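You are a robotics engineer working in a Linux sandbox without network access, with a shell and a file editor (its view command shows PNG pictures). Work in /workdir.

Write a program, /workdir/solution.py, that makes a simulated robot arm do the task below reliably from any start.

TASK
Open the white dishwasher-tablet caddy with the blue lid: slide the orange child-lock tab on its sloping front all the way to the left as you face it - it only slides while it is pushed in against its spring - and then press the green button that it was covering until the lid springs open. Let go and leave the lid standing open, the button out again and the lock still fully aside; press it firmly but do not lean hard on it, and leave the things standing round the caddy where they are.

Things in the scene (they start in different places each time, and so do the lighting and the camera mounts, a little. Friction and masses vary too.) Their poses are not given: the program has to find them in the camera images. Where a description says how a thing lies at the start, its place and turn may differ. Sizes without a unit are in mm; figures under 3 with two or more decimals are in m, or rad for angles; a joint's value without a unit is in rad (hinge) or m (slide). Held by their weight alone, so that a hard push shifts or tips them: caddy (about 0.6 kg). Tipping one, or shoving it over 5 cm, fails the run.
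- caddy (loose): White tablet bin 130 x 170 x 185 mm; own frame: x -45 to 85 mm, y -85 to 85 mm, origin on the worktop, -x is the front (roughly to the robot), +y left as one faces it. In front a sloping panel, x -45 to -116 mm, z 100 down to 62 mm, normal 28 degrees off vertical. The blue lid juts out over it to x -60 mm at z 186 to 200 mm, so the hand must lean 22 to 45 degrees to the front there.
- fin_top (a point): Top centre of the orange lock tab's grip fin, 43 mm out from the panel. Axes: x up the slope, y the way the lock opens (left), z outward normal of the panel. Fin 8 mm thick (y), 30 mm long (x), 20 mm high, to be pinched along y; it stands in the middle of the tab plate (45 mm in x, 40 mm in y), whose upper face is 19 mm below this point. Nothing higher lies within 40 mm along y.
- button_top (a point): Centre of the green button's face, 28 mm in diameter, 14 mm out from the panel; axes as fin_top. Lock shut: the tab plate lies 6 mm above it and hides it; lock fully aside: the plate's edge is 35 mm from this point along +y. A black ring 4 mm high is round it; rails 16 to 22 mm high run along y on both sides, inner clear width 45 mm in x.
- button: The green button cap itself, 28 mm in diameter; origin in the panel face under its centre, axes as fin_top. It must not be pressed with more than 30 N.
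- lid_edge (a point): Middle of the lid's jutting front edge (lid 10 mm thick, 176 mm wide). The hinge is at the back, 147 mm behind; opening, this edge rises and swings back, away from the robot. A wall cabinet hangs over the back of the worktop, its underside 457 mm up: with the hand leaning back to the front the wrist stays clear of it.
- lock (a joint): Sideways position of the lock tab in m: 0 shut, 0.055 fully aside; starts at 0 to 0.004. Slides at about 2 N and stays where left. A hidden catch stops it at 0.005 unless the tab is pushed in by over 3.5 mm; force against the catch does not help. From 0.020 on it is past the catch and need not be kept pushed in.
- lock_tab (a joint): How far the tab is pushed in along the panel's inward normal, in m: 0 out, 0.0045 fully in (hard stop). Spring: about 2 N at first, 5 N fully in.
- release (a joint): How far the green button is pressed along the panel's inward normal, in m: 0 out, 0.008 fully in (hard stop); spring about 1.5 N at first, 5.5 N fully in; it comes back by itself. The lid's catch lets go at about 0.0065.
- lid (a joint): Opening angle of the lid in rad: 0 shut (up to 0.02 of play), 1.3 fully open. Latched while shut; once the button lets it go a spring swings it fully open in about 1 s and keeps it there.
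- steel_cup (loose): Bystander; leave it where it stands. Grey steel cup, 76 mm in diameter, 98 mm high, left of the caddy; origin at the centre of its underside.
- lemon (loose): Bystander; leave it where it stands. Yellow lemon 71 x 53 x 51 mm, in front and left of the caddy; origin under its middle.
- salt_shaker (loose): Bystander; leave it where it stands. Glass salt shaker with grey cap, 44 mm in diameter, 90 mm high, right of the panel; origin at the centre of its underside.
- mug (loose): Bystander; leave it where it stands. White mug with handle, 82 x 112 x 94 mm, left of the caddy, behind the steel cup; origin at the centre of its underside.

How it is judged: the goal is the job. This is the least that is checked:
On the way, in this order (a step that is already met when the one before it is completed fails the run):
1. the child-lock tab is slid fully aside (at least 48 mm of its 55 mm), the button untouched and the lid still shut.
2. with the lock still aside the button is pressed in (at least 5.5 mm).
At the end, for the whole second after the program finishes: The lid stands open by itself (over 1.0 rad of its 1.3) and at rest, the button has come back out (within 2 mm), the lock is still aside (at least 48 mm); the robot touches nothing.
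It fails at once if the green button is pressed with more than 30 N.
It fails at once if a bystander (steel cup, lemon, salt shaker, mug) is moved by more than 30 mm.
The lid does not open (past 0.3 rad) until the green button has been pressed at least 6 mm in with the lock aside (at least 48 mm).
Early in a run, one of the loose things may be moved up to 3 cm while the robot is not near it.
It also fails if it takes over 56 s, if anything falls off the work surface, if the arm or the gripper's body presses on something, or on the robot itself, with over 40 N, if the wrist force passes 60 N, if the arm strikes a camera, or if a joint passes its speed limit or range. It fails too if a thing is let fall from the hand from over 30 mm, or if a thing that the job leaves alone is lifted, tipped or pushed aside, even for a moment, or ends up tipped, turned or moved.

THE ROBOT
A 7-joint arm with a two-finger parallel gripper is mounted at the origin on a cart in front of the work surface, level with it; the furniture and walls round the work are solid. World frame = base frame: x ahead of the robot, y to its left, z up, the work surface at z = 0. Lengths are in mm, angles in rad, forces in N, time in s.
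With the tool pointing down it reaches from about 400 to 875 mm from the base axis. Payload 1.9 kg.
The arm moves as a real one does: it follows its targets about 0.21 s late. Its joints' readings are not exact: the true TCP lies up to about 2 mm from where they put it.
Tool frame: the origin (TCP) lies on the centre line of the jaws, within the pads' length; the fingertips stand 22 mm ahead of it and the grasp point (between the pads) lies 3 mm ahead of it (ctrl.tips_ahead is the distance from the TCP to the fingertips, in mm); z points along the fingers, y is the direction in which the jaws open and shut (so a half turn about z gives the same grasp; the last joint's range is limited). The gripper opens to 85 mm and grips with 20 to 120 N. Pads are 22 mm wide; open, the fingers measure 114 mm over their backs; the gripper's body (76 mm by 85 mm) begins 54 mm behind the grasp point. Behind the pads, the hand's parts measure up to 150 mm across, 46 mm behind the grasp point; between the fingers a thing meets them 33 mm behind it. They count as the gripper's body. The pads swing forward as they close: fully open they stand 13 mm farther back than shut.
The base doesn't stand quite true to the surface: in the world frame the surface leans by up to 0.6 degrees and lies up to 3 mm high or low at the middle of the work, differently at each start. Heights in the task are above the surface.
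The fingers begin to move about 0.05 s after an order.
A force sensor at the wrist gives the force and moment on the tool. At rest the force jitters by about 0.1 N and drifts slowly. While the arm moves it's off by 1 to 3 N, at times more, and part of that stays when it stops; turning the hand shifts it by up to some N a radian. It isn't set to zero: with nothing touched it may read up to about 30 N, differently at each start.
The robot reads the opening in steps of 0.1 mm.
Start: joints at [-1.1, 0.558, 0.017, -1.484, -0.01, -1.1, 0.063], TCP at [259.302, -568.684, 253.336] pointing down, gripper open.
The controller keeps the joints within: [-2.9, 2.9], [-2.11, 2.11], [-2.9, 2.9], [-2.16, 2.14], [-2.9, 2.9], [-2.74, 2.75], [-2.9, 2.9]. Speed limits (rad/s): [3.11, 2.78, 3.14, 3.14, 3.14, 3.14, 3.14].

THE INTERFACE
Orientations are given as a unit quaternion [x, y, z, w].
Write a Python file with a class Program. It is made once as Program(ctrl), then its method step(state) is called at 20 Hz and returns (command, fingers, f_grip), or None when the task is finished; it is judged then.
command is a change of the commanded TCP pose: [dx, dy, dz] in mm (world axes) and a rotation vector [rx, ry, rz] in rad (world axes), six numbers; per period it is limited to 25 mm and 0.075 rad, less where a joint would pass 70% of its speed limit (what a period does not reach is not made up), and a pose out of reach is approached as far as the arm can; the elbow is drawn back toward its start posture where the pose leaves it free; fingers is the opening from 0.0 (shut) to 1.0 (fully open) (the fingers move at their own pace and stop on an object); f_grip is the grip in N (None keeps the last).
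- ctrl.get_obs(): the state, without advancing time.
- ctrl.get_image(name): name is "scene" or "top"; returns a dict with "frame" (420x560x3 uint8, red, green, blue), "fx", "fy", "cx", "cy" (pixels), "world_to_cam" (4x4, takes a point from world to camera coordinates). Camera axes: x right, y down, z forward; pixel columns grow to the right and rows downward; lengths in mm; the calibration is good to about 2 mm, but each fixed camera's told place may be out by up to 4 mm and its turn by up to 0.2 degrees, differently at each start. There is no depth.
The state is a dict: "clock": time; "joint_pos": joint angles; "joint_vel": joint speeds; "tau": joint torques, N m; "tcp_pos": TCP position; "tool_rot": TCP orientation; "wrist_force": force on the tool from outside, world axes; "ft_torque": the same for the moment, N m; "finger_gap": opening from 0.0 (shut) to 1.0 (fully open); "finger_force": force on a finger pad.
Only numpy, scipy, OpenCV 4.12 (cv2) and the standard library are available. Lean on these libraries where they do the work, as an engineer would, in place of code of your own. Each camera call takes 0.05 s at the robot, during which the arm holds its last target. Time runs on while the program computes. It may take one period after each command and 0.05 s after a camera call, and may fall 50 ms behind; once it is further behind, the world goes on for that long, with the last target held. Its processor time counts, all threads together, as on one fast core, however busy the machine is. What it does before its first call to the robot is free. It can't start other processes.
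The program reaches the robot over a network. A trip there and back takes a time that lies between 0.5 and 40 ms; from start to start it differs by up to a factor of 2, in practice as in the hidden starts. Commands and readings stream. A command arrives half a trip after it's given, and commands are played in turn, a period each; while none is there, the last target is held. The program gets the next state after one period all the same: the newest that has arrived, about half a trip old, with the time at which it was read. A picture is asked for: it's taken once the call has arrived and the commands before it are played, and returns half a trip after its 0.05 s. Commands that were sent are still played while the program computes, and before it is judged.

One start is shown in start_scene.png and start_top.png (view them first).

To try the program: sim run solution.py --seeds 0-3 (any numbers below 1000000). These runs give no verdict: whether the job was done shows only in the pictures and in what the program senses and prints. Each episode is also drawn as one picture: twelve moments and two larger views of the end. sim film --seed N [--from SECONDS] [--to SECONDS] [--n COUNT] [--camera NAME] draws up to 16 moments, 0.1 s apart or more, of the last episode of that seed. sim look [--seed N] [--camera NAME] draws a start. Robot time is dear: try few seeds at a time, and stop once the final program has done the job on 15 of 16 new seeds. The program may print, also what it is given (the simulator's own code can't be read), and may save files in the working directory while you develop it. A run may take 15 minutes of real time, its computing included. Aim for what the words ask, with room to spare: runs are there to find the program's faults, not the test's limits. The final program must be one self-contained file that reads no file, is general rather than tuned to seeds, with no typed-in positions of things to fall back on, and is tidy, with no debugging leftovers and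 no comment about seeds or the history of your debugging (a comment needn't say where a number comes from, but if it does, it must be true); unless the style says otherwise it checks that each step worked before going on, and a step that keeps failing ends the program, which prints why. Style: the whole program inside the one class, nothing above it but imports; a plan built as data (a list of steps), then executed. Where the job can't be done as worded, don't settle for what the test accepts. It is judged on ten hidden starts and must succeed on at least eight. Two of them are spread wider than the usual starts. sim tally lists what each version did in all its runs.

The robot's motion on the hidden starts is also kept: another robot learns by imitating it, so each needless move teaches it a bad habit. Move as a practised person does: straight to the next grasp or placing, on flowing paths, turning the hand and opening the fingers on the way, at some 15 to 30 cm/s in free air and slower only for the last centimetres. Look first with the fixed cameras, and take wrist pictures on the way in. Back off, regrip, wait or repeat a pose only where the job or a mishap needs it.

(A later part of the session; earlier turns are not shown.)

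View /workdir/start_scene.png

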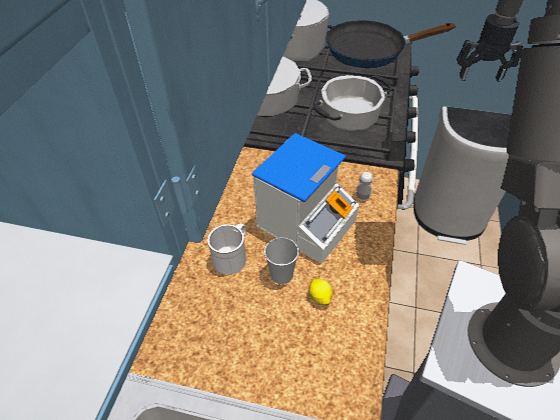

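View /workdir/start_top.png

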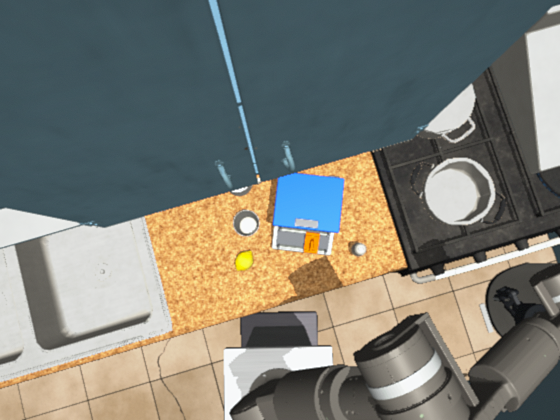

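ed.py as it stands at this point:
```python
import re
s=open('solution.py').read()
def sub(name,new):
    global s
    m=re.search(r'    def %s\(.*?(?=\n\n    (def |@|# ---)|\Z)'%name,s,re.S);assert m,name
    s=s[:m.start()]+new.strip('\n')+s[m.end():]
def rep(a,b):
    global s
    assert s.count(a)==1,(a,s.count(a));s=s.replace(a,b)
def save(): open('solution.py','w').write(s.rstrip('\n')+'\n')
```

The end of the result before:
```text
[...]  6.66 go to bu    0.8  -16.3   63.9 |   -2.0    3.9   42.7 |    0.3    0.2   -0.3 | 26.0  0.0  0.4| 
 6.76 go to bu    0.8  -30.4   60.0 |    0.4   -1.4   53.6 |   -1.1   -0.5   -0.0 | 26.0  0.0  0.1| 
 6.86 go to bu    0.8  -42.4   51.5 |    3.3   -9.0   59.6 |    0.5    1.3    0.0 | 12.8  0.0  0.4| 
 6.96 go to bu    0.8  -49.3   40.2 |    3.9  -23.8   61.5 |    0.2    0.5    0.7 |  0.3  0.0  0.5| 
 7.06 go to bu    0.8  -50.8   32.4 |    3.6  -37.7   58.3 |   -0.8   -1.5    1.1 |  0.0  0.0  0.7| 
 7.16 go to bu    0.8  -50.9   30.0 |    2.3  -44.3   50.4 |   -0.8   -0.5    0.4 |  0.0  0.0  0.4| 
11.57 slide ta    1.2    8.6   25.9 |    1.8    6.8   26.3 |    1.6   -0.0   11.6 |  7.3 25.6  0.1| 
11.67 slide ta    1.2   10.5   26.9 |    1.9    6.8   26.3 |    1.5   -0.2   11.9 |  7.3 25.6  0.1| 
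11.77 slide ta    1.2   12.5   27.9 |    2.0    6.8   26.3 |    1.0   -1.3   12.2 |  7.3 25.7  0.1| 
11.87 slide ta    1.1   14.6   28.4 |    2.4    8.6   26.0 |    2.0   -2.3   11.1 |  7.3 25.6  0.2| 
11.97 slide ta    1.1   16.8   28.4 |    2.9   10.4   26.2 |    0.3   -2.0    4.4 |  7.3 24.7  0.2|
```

```bash
cd /workdir; cat solution.py; awk 'length>110' solution.py
```

```text
from inspect import isgenerator
from itertools import chain

import cv2
import numpy as np
from scipy.interpolate import BPoly
from scipy.optimize import least_squares
from scipy.spatial.transform import Rotation, Slerp


class Program:
    """Opens the tablet caddy: pinches the lock tab, pushes it in, slides it left, presses the button.

    Lengths are in mm, forces in N. The caddy's pose is (x, y, yaw). The panel frame has its origin
    in the middle of the sloping panel, x up the slope, y to the left and z along the outward normal.
    Motion is planned for the fingertips in that frame.
    """

    DT = 0.05
    FULL_GAP, STRADDLE_GAP, GRIP = 85.0, 32.0, 20.0
    TRIES = 3

    # The arm. Its elbow folds no further once the wrist is within FOLDED of the shoulder; it then has
    # to swing out sideways, and that brings the wrist no nearer than NEAREST.
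    SHOULDER = np.array([0.0, 0.0, 301.4])
    WRIST_TO_TIP, FOLDED, NEAREST = 322.4, 450.0, 340.0
    WORKSPACE = (600.0, 0.0), 320.0         # centre and half width of the area searched
    LEANS = np.radians(np.arange(23.0, 15.9, -0.5))

    # The caddy, in its own frame.
    LID_FRONT, LID_BACK, LID_SIDE, LID_Z = -60.0, 87.0, 88.0, 193.0
    LID_BULGE = 0.5                         # how much the rounded rim adds to the lid's outline
    LABEL_X, LABEL_HALF = -42.0, (10.0, 30.0)
    PANEL_CENTRE = np.array([-80.5, 0.0, 81.0])
    PANEL_AXES = Rotation.from_euler("y", -28, degrees=True).as_matrix()

    # The lock and the button, in the panel frame.
    FIN_TOP, PLATE_TOP, PLATE_UNDERSIDE, PLATE_HALF = 43.0, 24.0, 20.0, 20.0
    LOCK_TRAVEL, LOCK_PLAY, CATCH_END = 55.0, 4.0, 20.0
    BUTTON_Y, BUTTON_TOP, BUTTON_STROKE = -27.5, 14.0, 8.0

    def __init__(self, ctrl):
        self.ctrl = ctrl
        self.state = None
        self.tip = self.rot = None          # commanded fingertip position and tool orientation
        self.sent = None                    # the TCP pose that the commands so far add up to
        self.gap = self.FULL_GAP            # commanded opening
        self.pose = None                    # the caddy's
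        self.camera_bias = {}               # agreed caddy pose minus the pose one camera reports
        self.lock = 0.0                     # how far the lock is aside
        self.let_go_at = None               # where the fin was left, in the world
        self.button_y = self.BUTTON_Y
        self.force_zero = np.zeros(3)
        self.runner = self.execute(self.make_plan())

    # ------------------------------------------------------------ plan
    def make_plan(self):
        """Each step is (name, action, arguments, the step to go back to if it fails)."""
        return [
            ("find caddy", self.find_caddy, {}, "find caddy"),
            ("reach", self.reach, dict(height=self.FIN_TOP + 35, gap=self.STRADDLE_GAP), "reach"),
            ("look again", self.look_again, {}, "look again"),
            ("straddle fin", self.straddle_fin, dict(height=self.PLATE_TOP + 7), "reach"),
            ("pinch fin", self.pinch_fin, {}, "reach"),
            ("push tab in", self.push_tab, dict(force=7.0), "reach"),
            ("slide tab", self.slide_tab, dict(least=7.5, most=11.0), "reach"),
            ("go to button", self.go_to_button, dict(height=self.BUTTON_TOP + 16), "reach"),
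            ("check lock", self.check_lock, dict(least=51.0), "reach"),
            ("press button", self.press_button, dict(force=7.5), "press button"),
            ("withdraw", self.withdraw, dict(height=self.FIN_TOP + 32), "withdraw"),
            ("check lid", self.check_lid, {}, "press button"),
        ]

    def execute(self, plan):
        """Runs the plan. An action returns why it failed, or None; while moving it yields each period."""
        names = [step[0] for step in plan]
        failures = dict.fromkeys(names, 0)
        i = 0
        while i < len(plan):
            name, action, arguments, go_back_to = plan[i]
            why = action(**arguments)
            if isgenerator(why):
                why = yield from why
            if why is None:
                i += 1
                continue
            failures[name] += 1
            print(f"{name}: {why}")
            if self.pose is not None:
                yield from self.get_clear()
            if failures[name] == self.TRIES:
                print(f"Giving up: '{name}' failed {self.TRIES} times.")
                return
            i = names.index(go_back_to)
        print("Done: the lock is aside and the lid stands open.")

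    def step(self, state):
        self.state = state
        if self.sent is None:
            self.take_measured_pose()
        try:
            next(self.runner)
        except StopIteration:
            return None
        (tcp, rot), self.sent = self.sent, (self.commanded_tcp(), self.rot)
        command = np.r_[self.sent[0] - tcp, (self.rot * rot.inv()).as_rotvec()]
        return command, self.gap / self.FULL_GAP, self.GRIP

    # ------------------------------------------------------------ actions
    def find_caddy(self):
        cams = {name: self.ctrl.get_image(name) for name in ("scene", "top")}
        rough = self.search_lid(cams.values(), *self.WORKSPACE, np.radians(np.arange(-72, 73, 4)))
        fits = {} if rough is None else {name: self.fit_lid(cam, rough) for name, cam in cams.items()}
        fits = {name: fit for name, fit in fits.items() if fit is not None}
        if not fits or np.ptp(list(fits.values()), axis=0)[:2].max() > 20:
            yield from self.hold(0.3)
            return "the cameras do not agree on a blue lid"
        self.pose = np.mean(list(fits.values()), axis=0)
        self.camera_bias = {name: self.pose - fit for name, fit in fits.items()}
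        seen = [self.lock_travel(cams[name], fit) for name, fit in fits.items()]
        locks = [lock for lock in seen if lock is not None] or [self.LOCK_PLAY / 2]
        self.lock = min(np.mean(locks), self.LOCK_PLAY)

    def reach(self, height, gap):
        """One sweep to above the fin, turning the hand and narrowing the fingers on the way."""
        self.gap = gap
        goal = np.array([0.0, self.BUTTON_Y + self.lock, height])
        arc = np.linalg.norm(goal - self.to_panel(self.tip)) / 8
        yield from self.glide([goal + [0, 0, arc], goal], 290.0, rot=self.hand_rotation())

    def look_again(self):
        """The caddy may have been moved on the way, and after a mishap the tab may be part way."""
        lock = self.track_caddy()
        if lock is not None and max(lock, self.lock) > 2 * self.LOCK_PLAY:
            self.lock = lock

    def straddle_fin(self, height):
        """Comes down with a finger on either side of the fin."""
        goal = np.array([0.0, self.BUTTON_Y + self.lock, height])
        self.force_zero = self.state["wrist_force"].copy()
        for path in ([goal + [0, 0, 30], goal + [0, 0, 25], goal], [goal]):
            for _ in chain(self.glide(path, 100.0, rot=self.hand_rotation()), self.hold(0.7)):
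                error = self.to_panel(self.measured_tip()) - goal
                if self.force()[2] > 8.0:
                    return "a finger met something"
                if np.linalg.norm(error) < 4.0 and abs(error[1]) < 2.0:
                    return None
                yield
            # The controller drops what a period cannot reach; carry on from where the arm really is.
            self.take_measured_pose()
        return "the arm does not get to the fin"

    def pinch_fin(self):
        self.force_zero = self.state["wrist_force"].copy()
        for _ in range(25):
            self.gap = max(0.0, self.gap - 80.0 * self.DT)
            yield
            if self.state["finger_force"] > self.GRIP / 2:
                break
        self.gap = 0.0
        if not 5.0 < self.measured_gap() < 11.0:
            return f"the fingers closed to {self.measured_gap():.1f} mm, not on the fin"

    def push_tab(self, force):
        """Pushes the tab in until its stop is felt."""
        start = self.to_panel(self.measured_tip())[2]
        pushed = 0.0
        while pushed < 13.0:
            depth = start - self.to_panel(self.measured_tip())[2]
            if self.force()[2] > (force if depth > 2.5 else force + 4):
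                return None
            speed = 16.0 if pushed < 3.0 and self.force()[2] < 4.5 else 3.5
            pushed += speed * self.DT
            self.nudge([0.0, 0.0, -speed])
            yield
        return "the tab's stop was not felt"

    def slide_tab(self, least, most):
        """Slides the tab until its end stop is felt. The push on it frees the catch and steadies the caddy."""
        shut_y = self.to_panel(self.measured_tip())[1] - self.lock
        distance = self.LOCK_TRAVEL - self.lock
        # With the elbow swung out, joints that reverse at the start lag and the hand dips into the
        # panel. It is raised by this much per mm of the first stretch to make up for that.
        dip = np.interp(self.state["joint_pos"][2], [-0.6, 0.1], [0.3, 0.0])
        sent = speed = raised = 0.0
        drags = []
        for _ in range(120):
            self.lock = self.to_panel(self.measured_tip())[1] - shut_y
            to_go = self.LOCK_TRAVEL - self.lock
            _, side, normal = self.force()
            drags.append(-side)
            at_stop = to_go < 3.0 and min(drags[-2:]) > np.median(drags[-20:]) + 0.8
            # The caddy may creep along by a few mm, so the hand is allowed that much further.
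            if at_stop or to_go < -7.0:
                return None
            if drags[-1] > 9.0 or sent > distance + 22:
                return None if to_go < 8.0 else f"the tab stuck {to_go:.0f} mm short"
            at_catch = self.lock < self.CATCH_END / 2       # the arm's lag covers the other half
            wanted = min(np.interp(sent, [0, 8, 24], [18, 22, 50]),
                         np.interp(distance - sent, [-2, 6], [18, 50]))
            speed = 0.0 if at_catch and normal < 4.3 else min(wanted, speed + 200.0 * self.DT)
            if at_catch:
                rise = np.clip(normal - least, -3.0, 0.0) + (dip * speed if sent < 6.5 else 0.0)
            elif raised < 1.5 and self.lock < self.CATCH_END:
                rise = 10.0                                 # the hand dips again as the elbow gets going
            else:
                excess = normal - np.clip(normal, least, most)
                rise = np.clip(0.5 * excess, -1.5, 6.0 if raised < 3.0 else 0.0)
            raised += rise * self.DT
            sent += speed * self.DT
            self.nudge([0.0, speed, rise])
            yield
        return "the tab could not be held in"

    def go_to_button(self, height):
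        """Lets go of the fin and arcs over it to the button, shutting the fingers on the way."""
        self.let_go_at = self.measured_tip()
        fin = self.to_panel(self.let_go_at)
        sent = self.to_panel(self.tip)
        self.tip = self.from_panel([sent[0], fin[1], sent[2]])      # the target had run ahead of the tab
        self.gap = 26.0
        top = self.FIN_TOP + 26
        button = np.array([fin[0], fin[1] - self.LOCK_TRAVEL, height])
        path = [[fin[0], fin[1], top], [fin[0], fin[1], top], [button[0], button[1], top], button]
        for _ in self.glide(path, 150.0):
            if self.to_panel(self.measured_tip())[2] > self.FIN_TOP + 5:
                self.gap = 0.0
            yield
        self.gap = 0.0

    def check_lock(self, least):
        """Goes by the cameras, or by the hand's own travel if the arm hides the tab."""
        lock = self.track_caddy()
        self.lock = min(self.lock, self.LOCK_TRAVEL) if lock is None else lock
        if self.lock < least:
            return f"the lock is only {self.lock:.0f} mm aside"
        # The fin's place is known by touch, which is truer than the cameras.
        self.button_y = self.to_panel(self.let_go_at)[1] - self.lock

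    def press_button(self, force):
        """Comes down on the button, slowing from the first touch, until its stop is felt."""
        touch = None
        while True:
            height, sent = self.to_panel(self.measured_tip())[2], self.to_panel(self.tip)
            if touch is None and self.state["finger_force"] > 0.5:
                touch = height
            if touch is None and height > self.BUTTON_TOP + 10:
                self.force_zero = self.state["wrist_force"].copy()
            depth = 0.0 if touch is None else touch - height
            if self.force()[2] > force or depth > self.BUTTON_STROKE + 4:
                return None if depth > self.BUTTON_STROKE - 2.5 else f"blocked after {depth:.1f} mm"
            if sent[2] < (0.0 if touch is None else touch - 2 * self.BUTTON_STROKE):
                return "the button was not felt going in"
            if touch is None:
                aim = np.clip(4.0 * ([0.0, self.button_y] - sent[:2]), -40.0, 40.0)
                self.nudge([*aim, -np.interp(sent[2] - self.BUTTON_TOP, [3, 13], [16.0, 60.0])])
            else:
                self.nudge([0.0, 0.0, -12.0 if touch - sent[2] < self.BUTTON_STROKE - 1 else -3.5])
            yield

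    def withdraw(self, height):
        """Backs off along the normal, giving the lid time to swing up."""
        x, y, _ = self.to_panel(self.tip)
        yield from self.glide([[x, y, height]], 150.0)
        yield from self.hold(0.3)
        if self.state["finger_force"] > 0.5 or self.to_panel(self.measured_tip())[2] < self.FIN_TOP:
            return "the hand is not clear of the panel"

    def check_lid(self):
        """Shut, the lid shows as solid blue on both sides of its label."""
        beside = np.arange(self.LABEL_HALF[1] + 8, self.LID_SIDE - 7, 3.0)
        x, y = np.meshgrid(self.LID_FRONT + np.arange(6.0, 30.0, 3.0), np.r_[-beside, beside])
        front = self.to_world(self.pose, np.dstack([x, y, np.full_like(x, self.LID_Z)]))
        for name in ("scene", "top"):
            evidence = self.lid_evidence(self.ctrl.get_image(name), front)
            if (evidence < 0).mean() > 0.25:
                return None
        return "the lid is not seen to be open"

    def get_clear(self):
        """After a mishap: lets go and rises from the panel."""
        x, y, z = self.to_panel(self.tip)
        if z < self.FIN_TOP + 20:
            if self.measured_gap() > 3.0:
                self.gap = self.STRADDLE_GAP
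            yield from self.hold(0.1)
            yield from self.glide([[x, y, self.FIN_TOP + 25]], 120.0)

    # ------------------------------------------------------------ motion and sensing
    def hand_rotation(self):
        """Jaws along the panel's y, leaning to the front; less so only if the arm cannot fold enough."""
        stations = np.array([self.from_panel([0.0, y, z]) for y in (self.BUTTON_Y, -self.BUTTON_Y)
                             for z in (self.PLATE_TOP, self.FIN_TOP + 35)])
        for lean in self.LEANS:
            rot = Rotation.from_euler("ZYX", [self.pose[2], -lean, np.pi])
            if self.wrist_reach(stations, rot).min() > self.NEAREST:
                break
        return rot

    def wrist_reach(self, tips, rot):
        return np.linalg.norm(tips - rot.apply([0, 0, self.WRIST_TO_TIP]) - self.SHOULDER, axis=1)

    def glide(self, points, speed, rot=None):
        """Follows the Bezier curve with these panel-frame control points, from rest to rest."""
        controls = np.array([self.tip] + [self.from_panel(p) for p in points])
        u = np.linspace(0, 1, 100)
        tips = BPoly(controls[:, None], [0, 1])(u)
        steps = np.linalg.norm(np.diff(tips, axis=0), axis=1) + 1e-9
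        along = np.r_[0, np.cumsum(steps)] / steps.sum()
        turn = Slerp([0, 1], Rotation.concatenate([self.rot, self.rot if rot is None else rot]))
        rots = turn(np.clip(along, 0, 1))
        # Time for each piece, longer where the hand turns fast or the elbow has to swing out.
        reach = self.wrist_reach(tips, rots)
        swing = abs(np.diff(reach)) * np.interp(reach[1:], [self.FOLDED, self.FOLDED + 40], [1, 0])
        turning = (rots[1:] * rots[:-1].inv()).magnitude()
        due = np.r_[0, np.cumsum(np.linalg.norm([steps / speed, turning / 0.9, swing / 110.0], 4, axis=0))]
        ramp = 0.15 + speed / 700.0
        total = max(due[-1], ramp) + ramp
        t = np.arange(self.DT / 2, total, self.DT)
        pace = np.sin(np.pi / 2 * np.clip(np.minimum(t, total - t) / ramp, 0, 1)) ** 2
        for now in due[-1] * np.cumsum(pace) / pace.sum():
            self.tip = np.array([np.interp(now, due, axis) for axis in tips.T])
            self.rot = turn(min(np.interp(now, due, along), 1.0))
            yield

    def nudge(self, velocity):
        """Moves the target for one period at a panel-frame velocity."""
        self.tip = self.tip + self.panel_axes() @ velocity * self.DT

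    def take_measured_pose(self):
        """Makes the arm's measured pose the one that further commands start from."""
        self.tip, self.rot = self.measured_tip(), Rotation.from_quat(self.state["tool_rot"])
        self.sent = self.commanded_tcp(), self.rot

    def hold(self, seconds):
        for _ in range(round(seconds / self.DT)):
            yield

    def commanded_tcp(self):
        return self.tip - self.rot.apply([0, 0, self.ctrl.tips_ahead])

    def measured_tip(self):
        ahead = Rotation.from_quat(self.state["tool_rot"]).apply([0, 0, self.ctrl.tips_ahead])
        return self.state["tcp_pos"] + ahead

    def measured_gap(self):
        return self.state["finger_gap"] * self.FULL_GAP

    def force(self):
        """Force on the tool in the panel frame, relative to the last zeroing."""
        return (self.state["wrist_force"] - self.force_zero) @ self.panel_axes()

    def panel_axes(self):
        return Rotation.from_euler("z", self.pose[2]).as_matrix() @ self.PANEL_AXES

    def from_panel(self, point):
        return self.to_world(self.pose, self.PANEL_CENTRE) + self.panel_axes() @ point

    def to_panel(self, point):
        return (point - self.to_world(self.pose, self.PANEL_CENTRE)) @ self.panel_axes()

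    # ------------------------------------------------------------ vision
    @staticmethod
    def to_world(pose, pts):
        """Caddy-frame points to the world, for a caddy pose (x, y, yaw)."""
        return pts @ Rotation.from_euler("z", pose[2]).as_matrix().T + [pose[0], pose[1], 0.0]

    @staticmethod
    def sample(cam, pts):
        """Red, green and blue as the camera sees them at a grid of world points."""
        q = pts @ cam["world_to_cam"][:3, :3].T + cam["world_to_cam"][:3, 3]
        uv = q[..., :2] / q[..., 2:] * [cam["fx"], cam["fy"]] + [cam["cx"], cam["cy"]]
        rgb = cv2.remap(cam["frame"], uv.astype(np.float32), None, cv2.INTER_LINEAR)
        return np.moveaxis(rgb.astype(np.float32), -1, 0)

    def lid_evidence(self, cam, pts):
        """+1 where the lid's blue shows, -1 where something else does, 0 where the view may be blocked."""
        r, g, b = self.sample(cam, pts)
        blue = (b - r > 0.25 * (b + r)) & (b - g > 0.125 * (b + g)) & (2 * b - r - g > 90)
        open_view = (r > 0.9 * b) & (r > 80)        # the cabinet is bluish and the arm is dark
        return blue.astype(np.float32) - open_view

    def search_lid(self, cams, centre, span, yaws):
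        """Rough caddy pose: where the shape of the lid and its label best fits the pictures."""
        cell, margin = 4.0, 128.0
        axis = np.arange(-span - margin, span + margin + 1, cell)
        x, y = np.meshgrid(centre[0] + axis, centre[1] + axis, indexing="ij")
        grid = np.dstack([x, y, np.full_like(x, self.LID_Z)])
        evidence = sum(self.lid_evidence(cam, grid) for cam in cams)
        axis = np.arange(-margin, margin + 1, cell)
        x, y = np.meshgrid(axis, axis, indexing="ij")
        best, pose = 0.0, None
        for yaw in yaws:
            u, v = x * np.cos(yaw) + y * np.sin(yaw), y * np.cos(yaw) - x * np.sin(yaw)
            lid = (u > self.LID_FRONT) & (u < self.LID_BACK) & (abs(v) < self.LID_SIDE)
            label = (abs(u - self.LABEL_X) < self.LABEL_HALF[0]) & (abs(v) < self.LABEL_HALF[1])
            shape = lid.astype(np.float32) - 2 * label.astype(np.float32)
            _, score, _, (j, i) = cv2.minMaxLoc(cv2.matchTemplate(evidence, shape, cv2.TM_CCORR))
            if score > best:
                best = score
                pose = np.array([centre[0] - span + i * cell, centre[1] - span + j * cell, yaw])
        return pose

    def fit_lid(self, cam, pose):
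        """Caddy pose refined on the lid's outline in one picture; None if too little of it shows."""
        front, back, side = self.LID_FRONT, self.LID_BACK, self.LID_SIDE
        corners = np.array([[front, side, self.LID_Z], [front, -side, self.LID_Z],
                            [back, -side, self.LID_Z], [back, side, self.LID_Z]])
        n = 36
        rim = np.vstack([np.linspace(corners[k], corners[(k + 1) % 4], n + 4)[2:-2] for k in range(4)])
        out = np.repeat([[-1.0, 0, 0], [0, -1.0, 0], [1.0, 0, 0], [0, 1.0, 0]], n, axis=0)
        for reach in (14.0, 9.0, 7.0):
            s = np.linspace(-reach, reach, 41)
            r, _, b = self.sample(cam, self.to_world(pose, rim[:, None] + s[:, None] * out[:, None]))
            hue = (b - r) / (b + r + 10)
            # An edge against the bluish wall cabinet is the cabinet's, not the lid's.
            seen = (hue.max(axis=1) > 0.27) & (hue[:, -1] < 0.11)
            fall = np.clip(-np.diff(hue[seen]), 0, None) ** 2
            shift = fall @ (s[1:] + s[:-1]) / 2 / fall.sum(axis=1) - self.LID_BULGE
            if seen.sum() < n:
                return None
            edge = self.to_world(pose, rim[seen] + shift[:, None] * out[seen])

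            def misfit(p):
                normals = self.to_world((0.0, 0.0, p[2]), out[seen])
                return ((edge - self.to_world(p, rim[seen])) * normals).sum(axis=1)

            fit = least_squares(misfit, pose, loss="soft_l1", x_scale=[1, 1, 0.01], xtol=1e-5, ftol=1e-4)
            pose = fit.x
        good = np.zeros(4 * n, bool)
        good[seen] = abs(fit.fun) < 2.5
        on_front, on_right, _, on_left = good.reshape(4, n).sum(axis=1)
        return pose if on_front >= n / 2 and on_right + on_left >= 4 else None

    def lock_travel(self, cam, pose):
        """How far the lock is aside, from the left edge of the orange plate; None if it is not seen."""
        ys = np.arange(-50.0, 65.0, 0.5)
        x, y = np.meshgrid(np.arange(-20.0, 21.0, 2.0), ys, indexing="ij")
        grid = np.dstack([x, y, np.full_like(x, self.PLATE_UNDERSIDE)])
        r, g, b = self.sample(cam, self.to_world(pose, grid @ self.PANEL_AXES.T + self.PANEL_CENTRE))
        orange = (r - b) / (r + b + 10) * (r > 1.15 * g)
        # Glare pales the plate, so its colour is judged against the strongest orange in view.
        peak = np.percentile(orange, 96)
        if peak < 0.3:
            return None
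        profile = np.clip((orange / peak - 0.45) / 0.3, 0, 1).mean(axis=0)
        fall = np.correlate(profile, np.repeat([1 / 16, 0, -1 / 16], [16, 1, 16]), "same")
        if fall.max() < 0.2:
            return None
        return np.clip(ys[fall.argmax()] - self.PLATE_HALF - self.BUTTON_Y, 0.0, self.LOCK_TRAVEL)

    def track_caddy(self):
        """Updates the pose from the first camera that sees the lid; returns the lock's travel if seen."""
        yaws = self.pose[2] + np.radians(np.arange(-16, 17, 4))
        for name, bias in self.camera_bias.items():
            cam = self.ctrl.get_image(name)
            rough = self.search_lid([cam], self.pose[:2], 48.0, yaws)
            fit = None if rough is None else self.fit_lid(cam, rough)
            if fit is not None:
                self.pose = fit + bias
                return self.lock_travel(cam, fit)
        print("The lid is hidden; keeping the caddy's last known pose.")
        return None
        """Slides the tab until its end stop is felt. The push on it frees the catch and steadies the caddy."""
```

```bash
cd /workdir; python3 - <<'E'
from ed import *
rep('"""Slides the tab until its end stop is felt. The push on it frees the catch and steadies the caddy."""','"""Slides the tab to its end stop. Keeping it pushed in frees the catch and steadies the caddy."""')
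rep('''    WORKSPACE = (600.0, 0.0), 320.0         # centre and half width of the area searched
    LEANS = np.radians(np.arange(23.0, 15.9, -0.5))
''','''    LEANS = np.radians(np.arange(23.0, 15.9, -0.5))     # of the hand, in order of preference
    WORKSPACE = (600.0, 0.0), 320.0                     # centre and half width of the area searched
''')
save()
E
python3 - <<'E'
import pickle,glob,numpy as np
from solution import Program
shut=[];opn=[]
for f in glob.glob('data/run_*'):
    log,pics=pickle.load(open(f,'rb'))
    p=Program.__new__(Program);p.pose=log[-1]['pose']
    for n,ph,c in pics:
        if ph in('check lock','check lid'):
            p.ctrl=type('C',(),dict(get_image=staticmethod(lambda n,c=c:c)))
            (shut if ph=='check lock' else opn).append(p.check_lid() is None)
print('shut judged open',sum(shut),len(shut),'open judged open',sum(opn),len(opn))
E
sim run solution.py --seeds 5000-5007 | grep -v -e printed | sed 's/(forces.*limit)//'
```

```text
shut judged open 0 19 open judged open 18 18
seed 5000: ran (12.07 s)
  peaks : {'wrist_N': 15.3, 'joint_speed': 0.23}
    Done: the lock is aside and the lid stands open.
seed 5001: ran (12.72 s)
  peaks : {'wrist_N': 20.67, 'joint_speed': 0.16}
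    Done: the lock is aside and the lid stands open.
seed 5002: ran (12.27 s)
  peaks : {'wrist_N': 19.56, 'joint_speed': 0.47}
    Done: the lock is aside and the lid stands open.
seed 5003: ran (12.12 s)
  peaks : {'wrist_N': 14.02, 'joint_speed': 0.21}
    Done: the lock is aside and the lid stands open.
seed 5004: ran (12.47 s)
  peaks : {'wrist_N': 22.24, 'joint_speed': 0.18}
    Done: the lock is aside and the lid stands open.
seed 5005: ran (12.67 s, 0.05 s of it while the program computed)
  peaks : {'wrist_N': 16.49, 'joint_speed': 0.44}
    Done: the lock is aside and the lid stands open.
seed 5006: ran (12.42 s)
  peaks : {'wrist_N': 17.36, 'joint_speed': 0.16}
    Done: the lock is aside and the lid stands open.
seed 5007: ran (12.37 s)
  peaks : {'wrist_N': 17.0, 'joint_speed': 0.37}
    Done: the lock is aside and the lid stands open.
seed 5000 drawn, picture: /workdir/pics/film_52_5000.png
seed 5001 drawn, picture: /workdir/pics/film_52_5001.png
seed 5002 drawn, picture: /workdir/pics/film_52_5002.png
seed 5003 drawn, picture: /workdir/pics/film_52_5003.png
seed 5004 drawn, picture: /workdir/pics/film_52_5004.png
seed 5005 drawn, picture: /workdir/pics/film_52_5005.png
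seed 5006 drawn, picture: /workdir/pics/film_52_5006.png
seed 5007 drawn, picture: /workdir/pics/film_52_5007.png
8 run
```

```bash
cd /workdir; sim run solution.py --seeds 5008-5015 | grep -v -e printed -e drawn| sed 's/(forces.*limit)//'; sim tally | tail -4; python3 -c "
import cv2,glob,numpy as np
fs=sorted(glob.glob('pics/film_*_50[01]?.png'),key=lambda f:f[-8:]);print(len(fs));t=[]
for f in fs:
    i=cv2.imread(f);a=cv2.resize(i[110//2+20:180,95:215][:120],(225,225),interpolation=cv2.INTER_CUBIC)
    e=i[675:,600:][110:360,190:430];e=cv2.resize(e,(450,450),interpolation=cv2.INTER_CUBIC)
    e[:140,-140:]=cv2.resize(i[55:180,95:215],(140,140));cv2.putText(e,f[-8:-4],(5,25),0,.8,(0,255,255),2);t.append(e)
for k in(0,1):cv2.imwrite(f'c{k}.png',np.vstack([np.hstack(t[8*k+4*j:8*k+4*j+4]) for j in(0,1)]))"
```

View /workdir/c0.png

View /workdir/c1.png

```text
seed 5008: ran (12.07 s)
  peaks : {'wrist_N': 22.39, 'joint_speed': 0.15}
    Done: the lock is aside and the lid stands open.
seed 5009: ran (11.92 s)
  peaks : {'wrist_N': 21.29, 'joint_speed': 0.31}
    Done: the lock is aside and the lid stands open.
seed 5010: ran (11.72 s)
  peaks : {'wrist_N': 17.99, 'joint_speed': 0.27}
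    Done: the lock is aside and the lid stands open.
seed 5011: ran (12.02 s)
  peaks : {'wrist_N': 15.38, 'joint_speed': 0.35}
    Done: the lock is aside and the lid stands open.
seed 5012: ran (12.21 s)
  peaks : {'wrist_N': 16.01, 'joint_speed': 0.3}
    Done: the lock is aside and the lid stands open.
seed 5013: ran (12.12 s)
  peaks : {'wrist_N': 23.52, 'joint_speed': 0.49}
    Done: the lock is aside and the lid stands open.
seed 5014: ran (12.16 s)
  peaks : {'wrist_N': 24.15, 'joint_speed': 0.36}
    Done: the lock is aside and the lid stands open.
seed 5015: ran (12.17 s)
  peaks : {'wrist_N': 16.1, 'joint_speed': 0.28}
    Done: the lock is aside and the lid stands open.
8 run
version 8, dev.py: 4 runs, on seeds 300-302,305; peak wrist force 34 N, highest fall 0 mm, largest shift of a thing to be left alone 0 mm
version 9, mis.py: 1 runs, on seeds 306; peak wrist force 26 N, highest fall 0 mm, largest shift of a thing to be left alone 0 mm
version 10, dev.py: 4 runs, on seeds 301,306-308; peak wrist force 31 N, highest fall 0 mm, largest shift of a thing to be left alone 0 mm
version 11, solution.py as it stands: 16 runs, on seeds 5000-5015; peak wrist force 24 N, highest fall 0 mm, largest shift of a thing to be left alone 0 mm
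16
```

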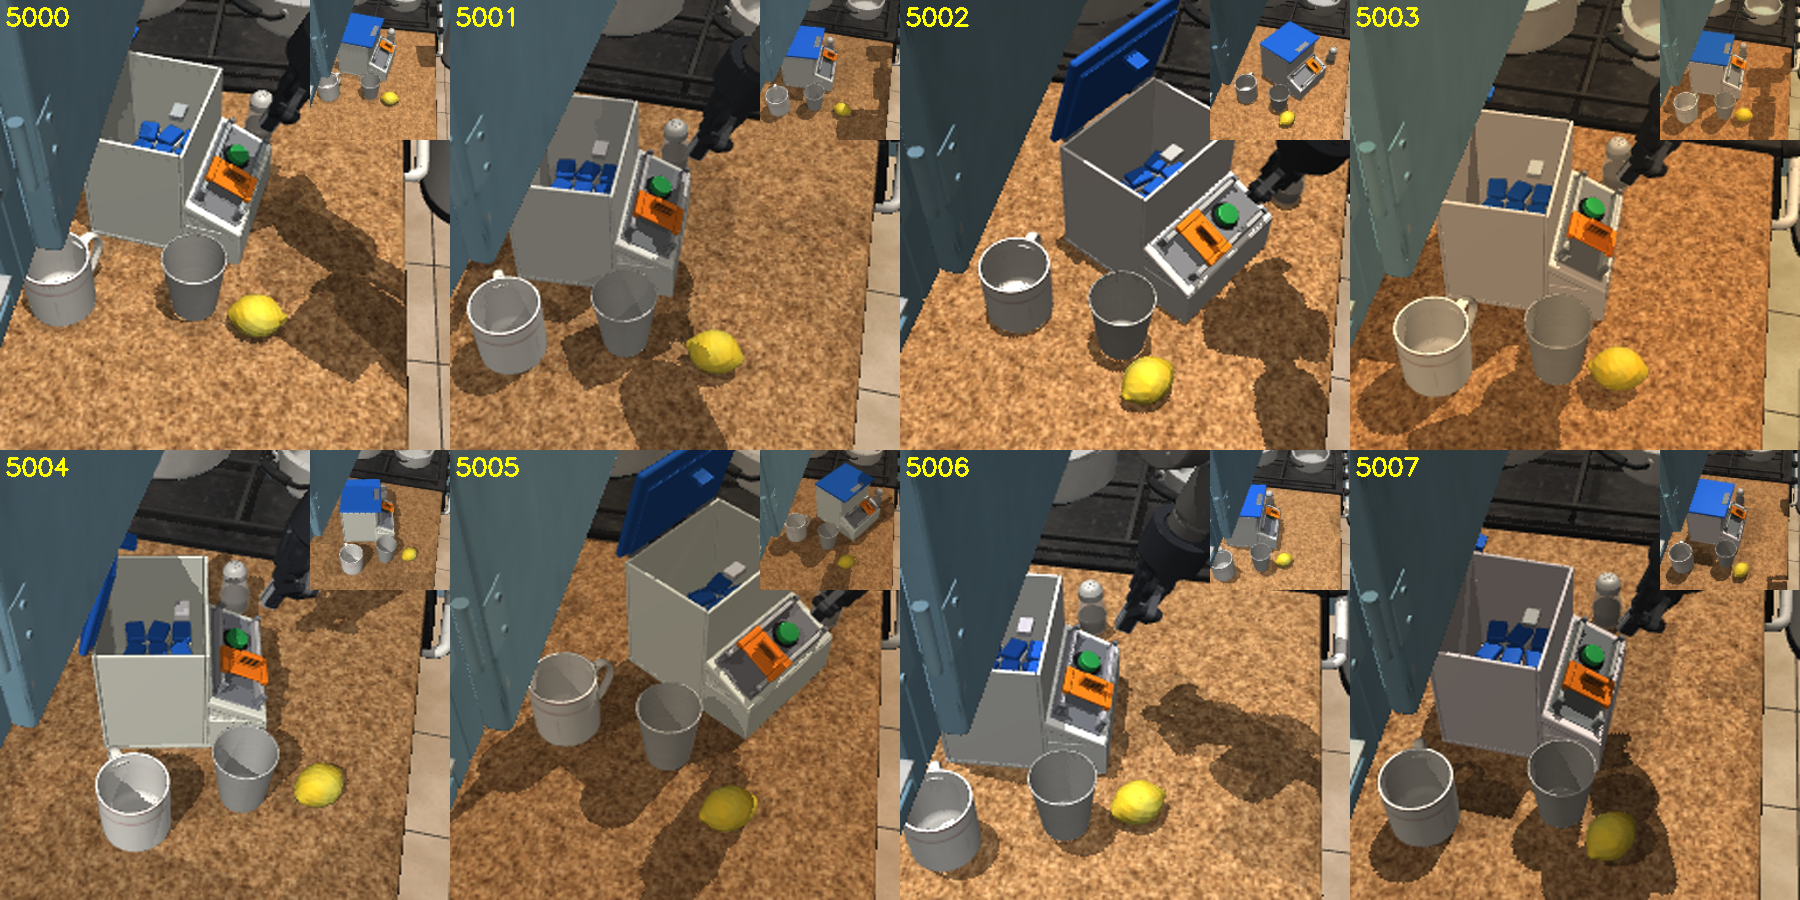

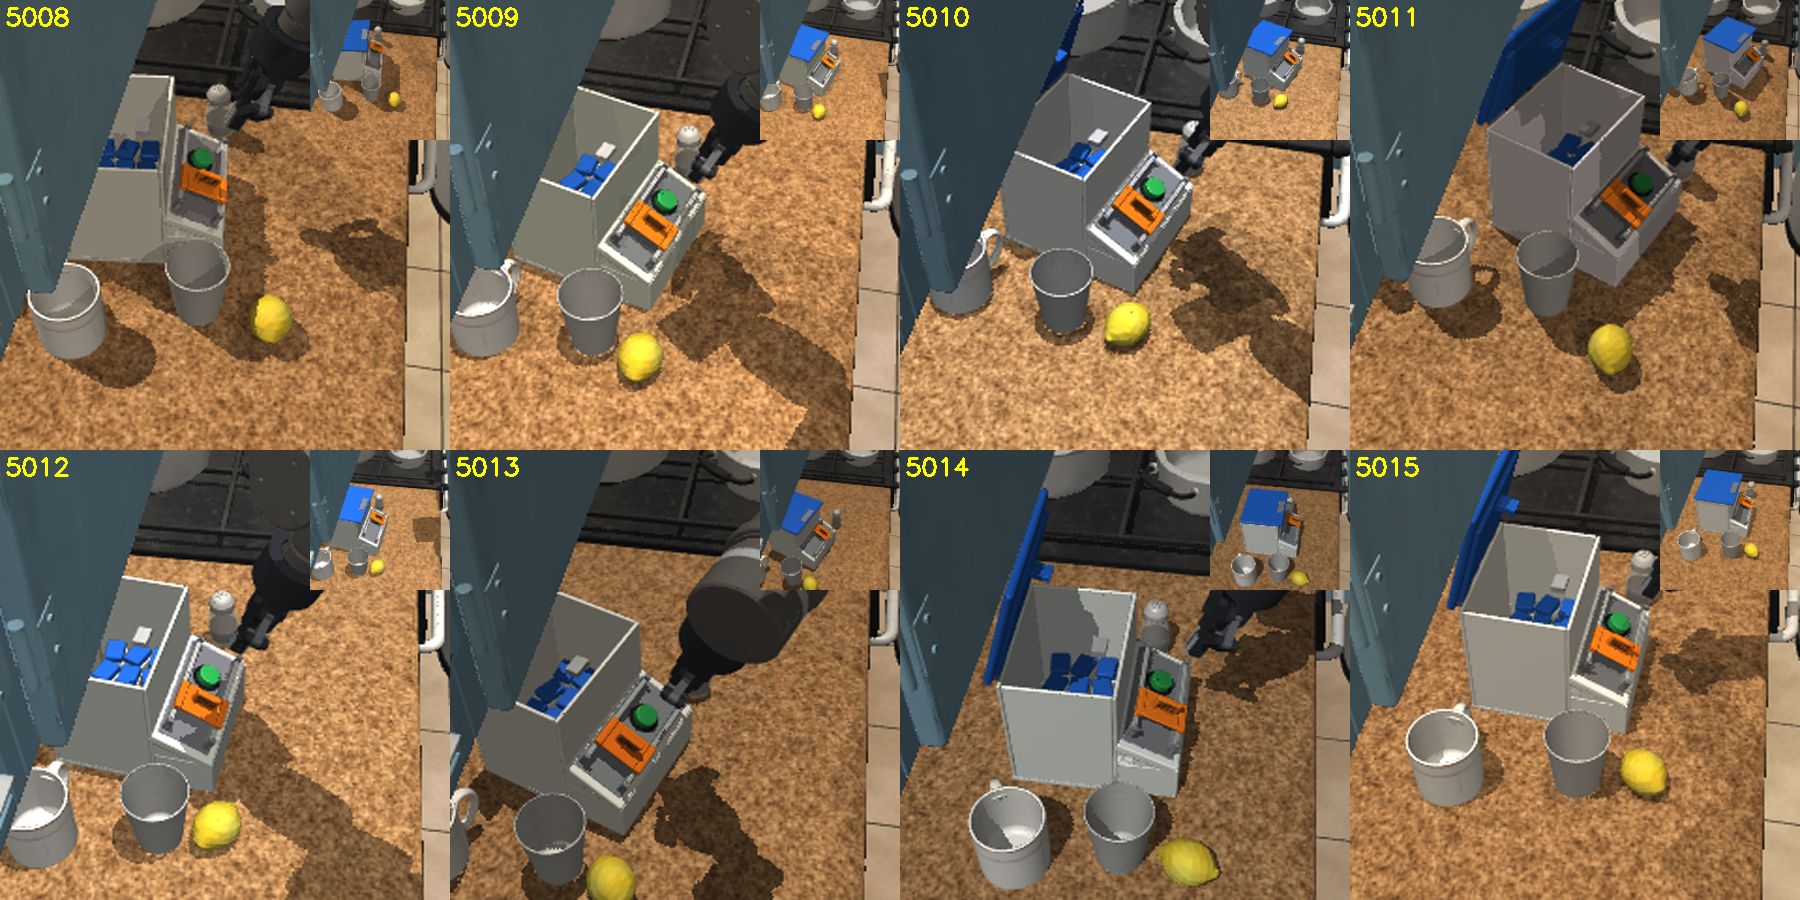

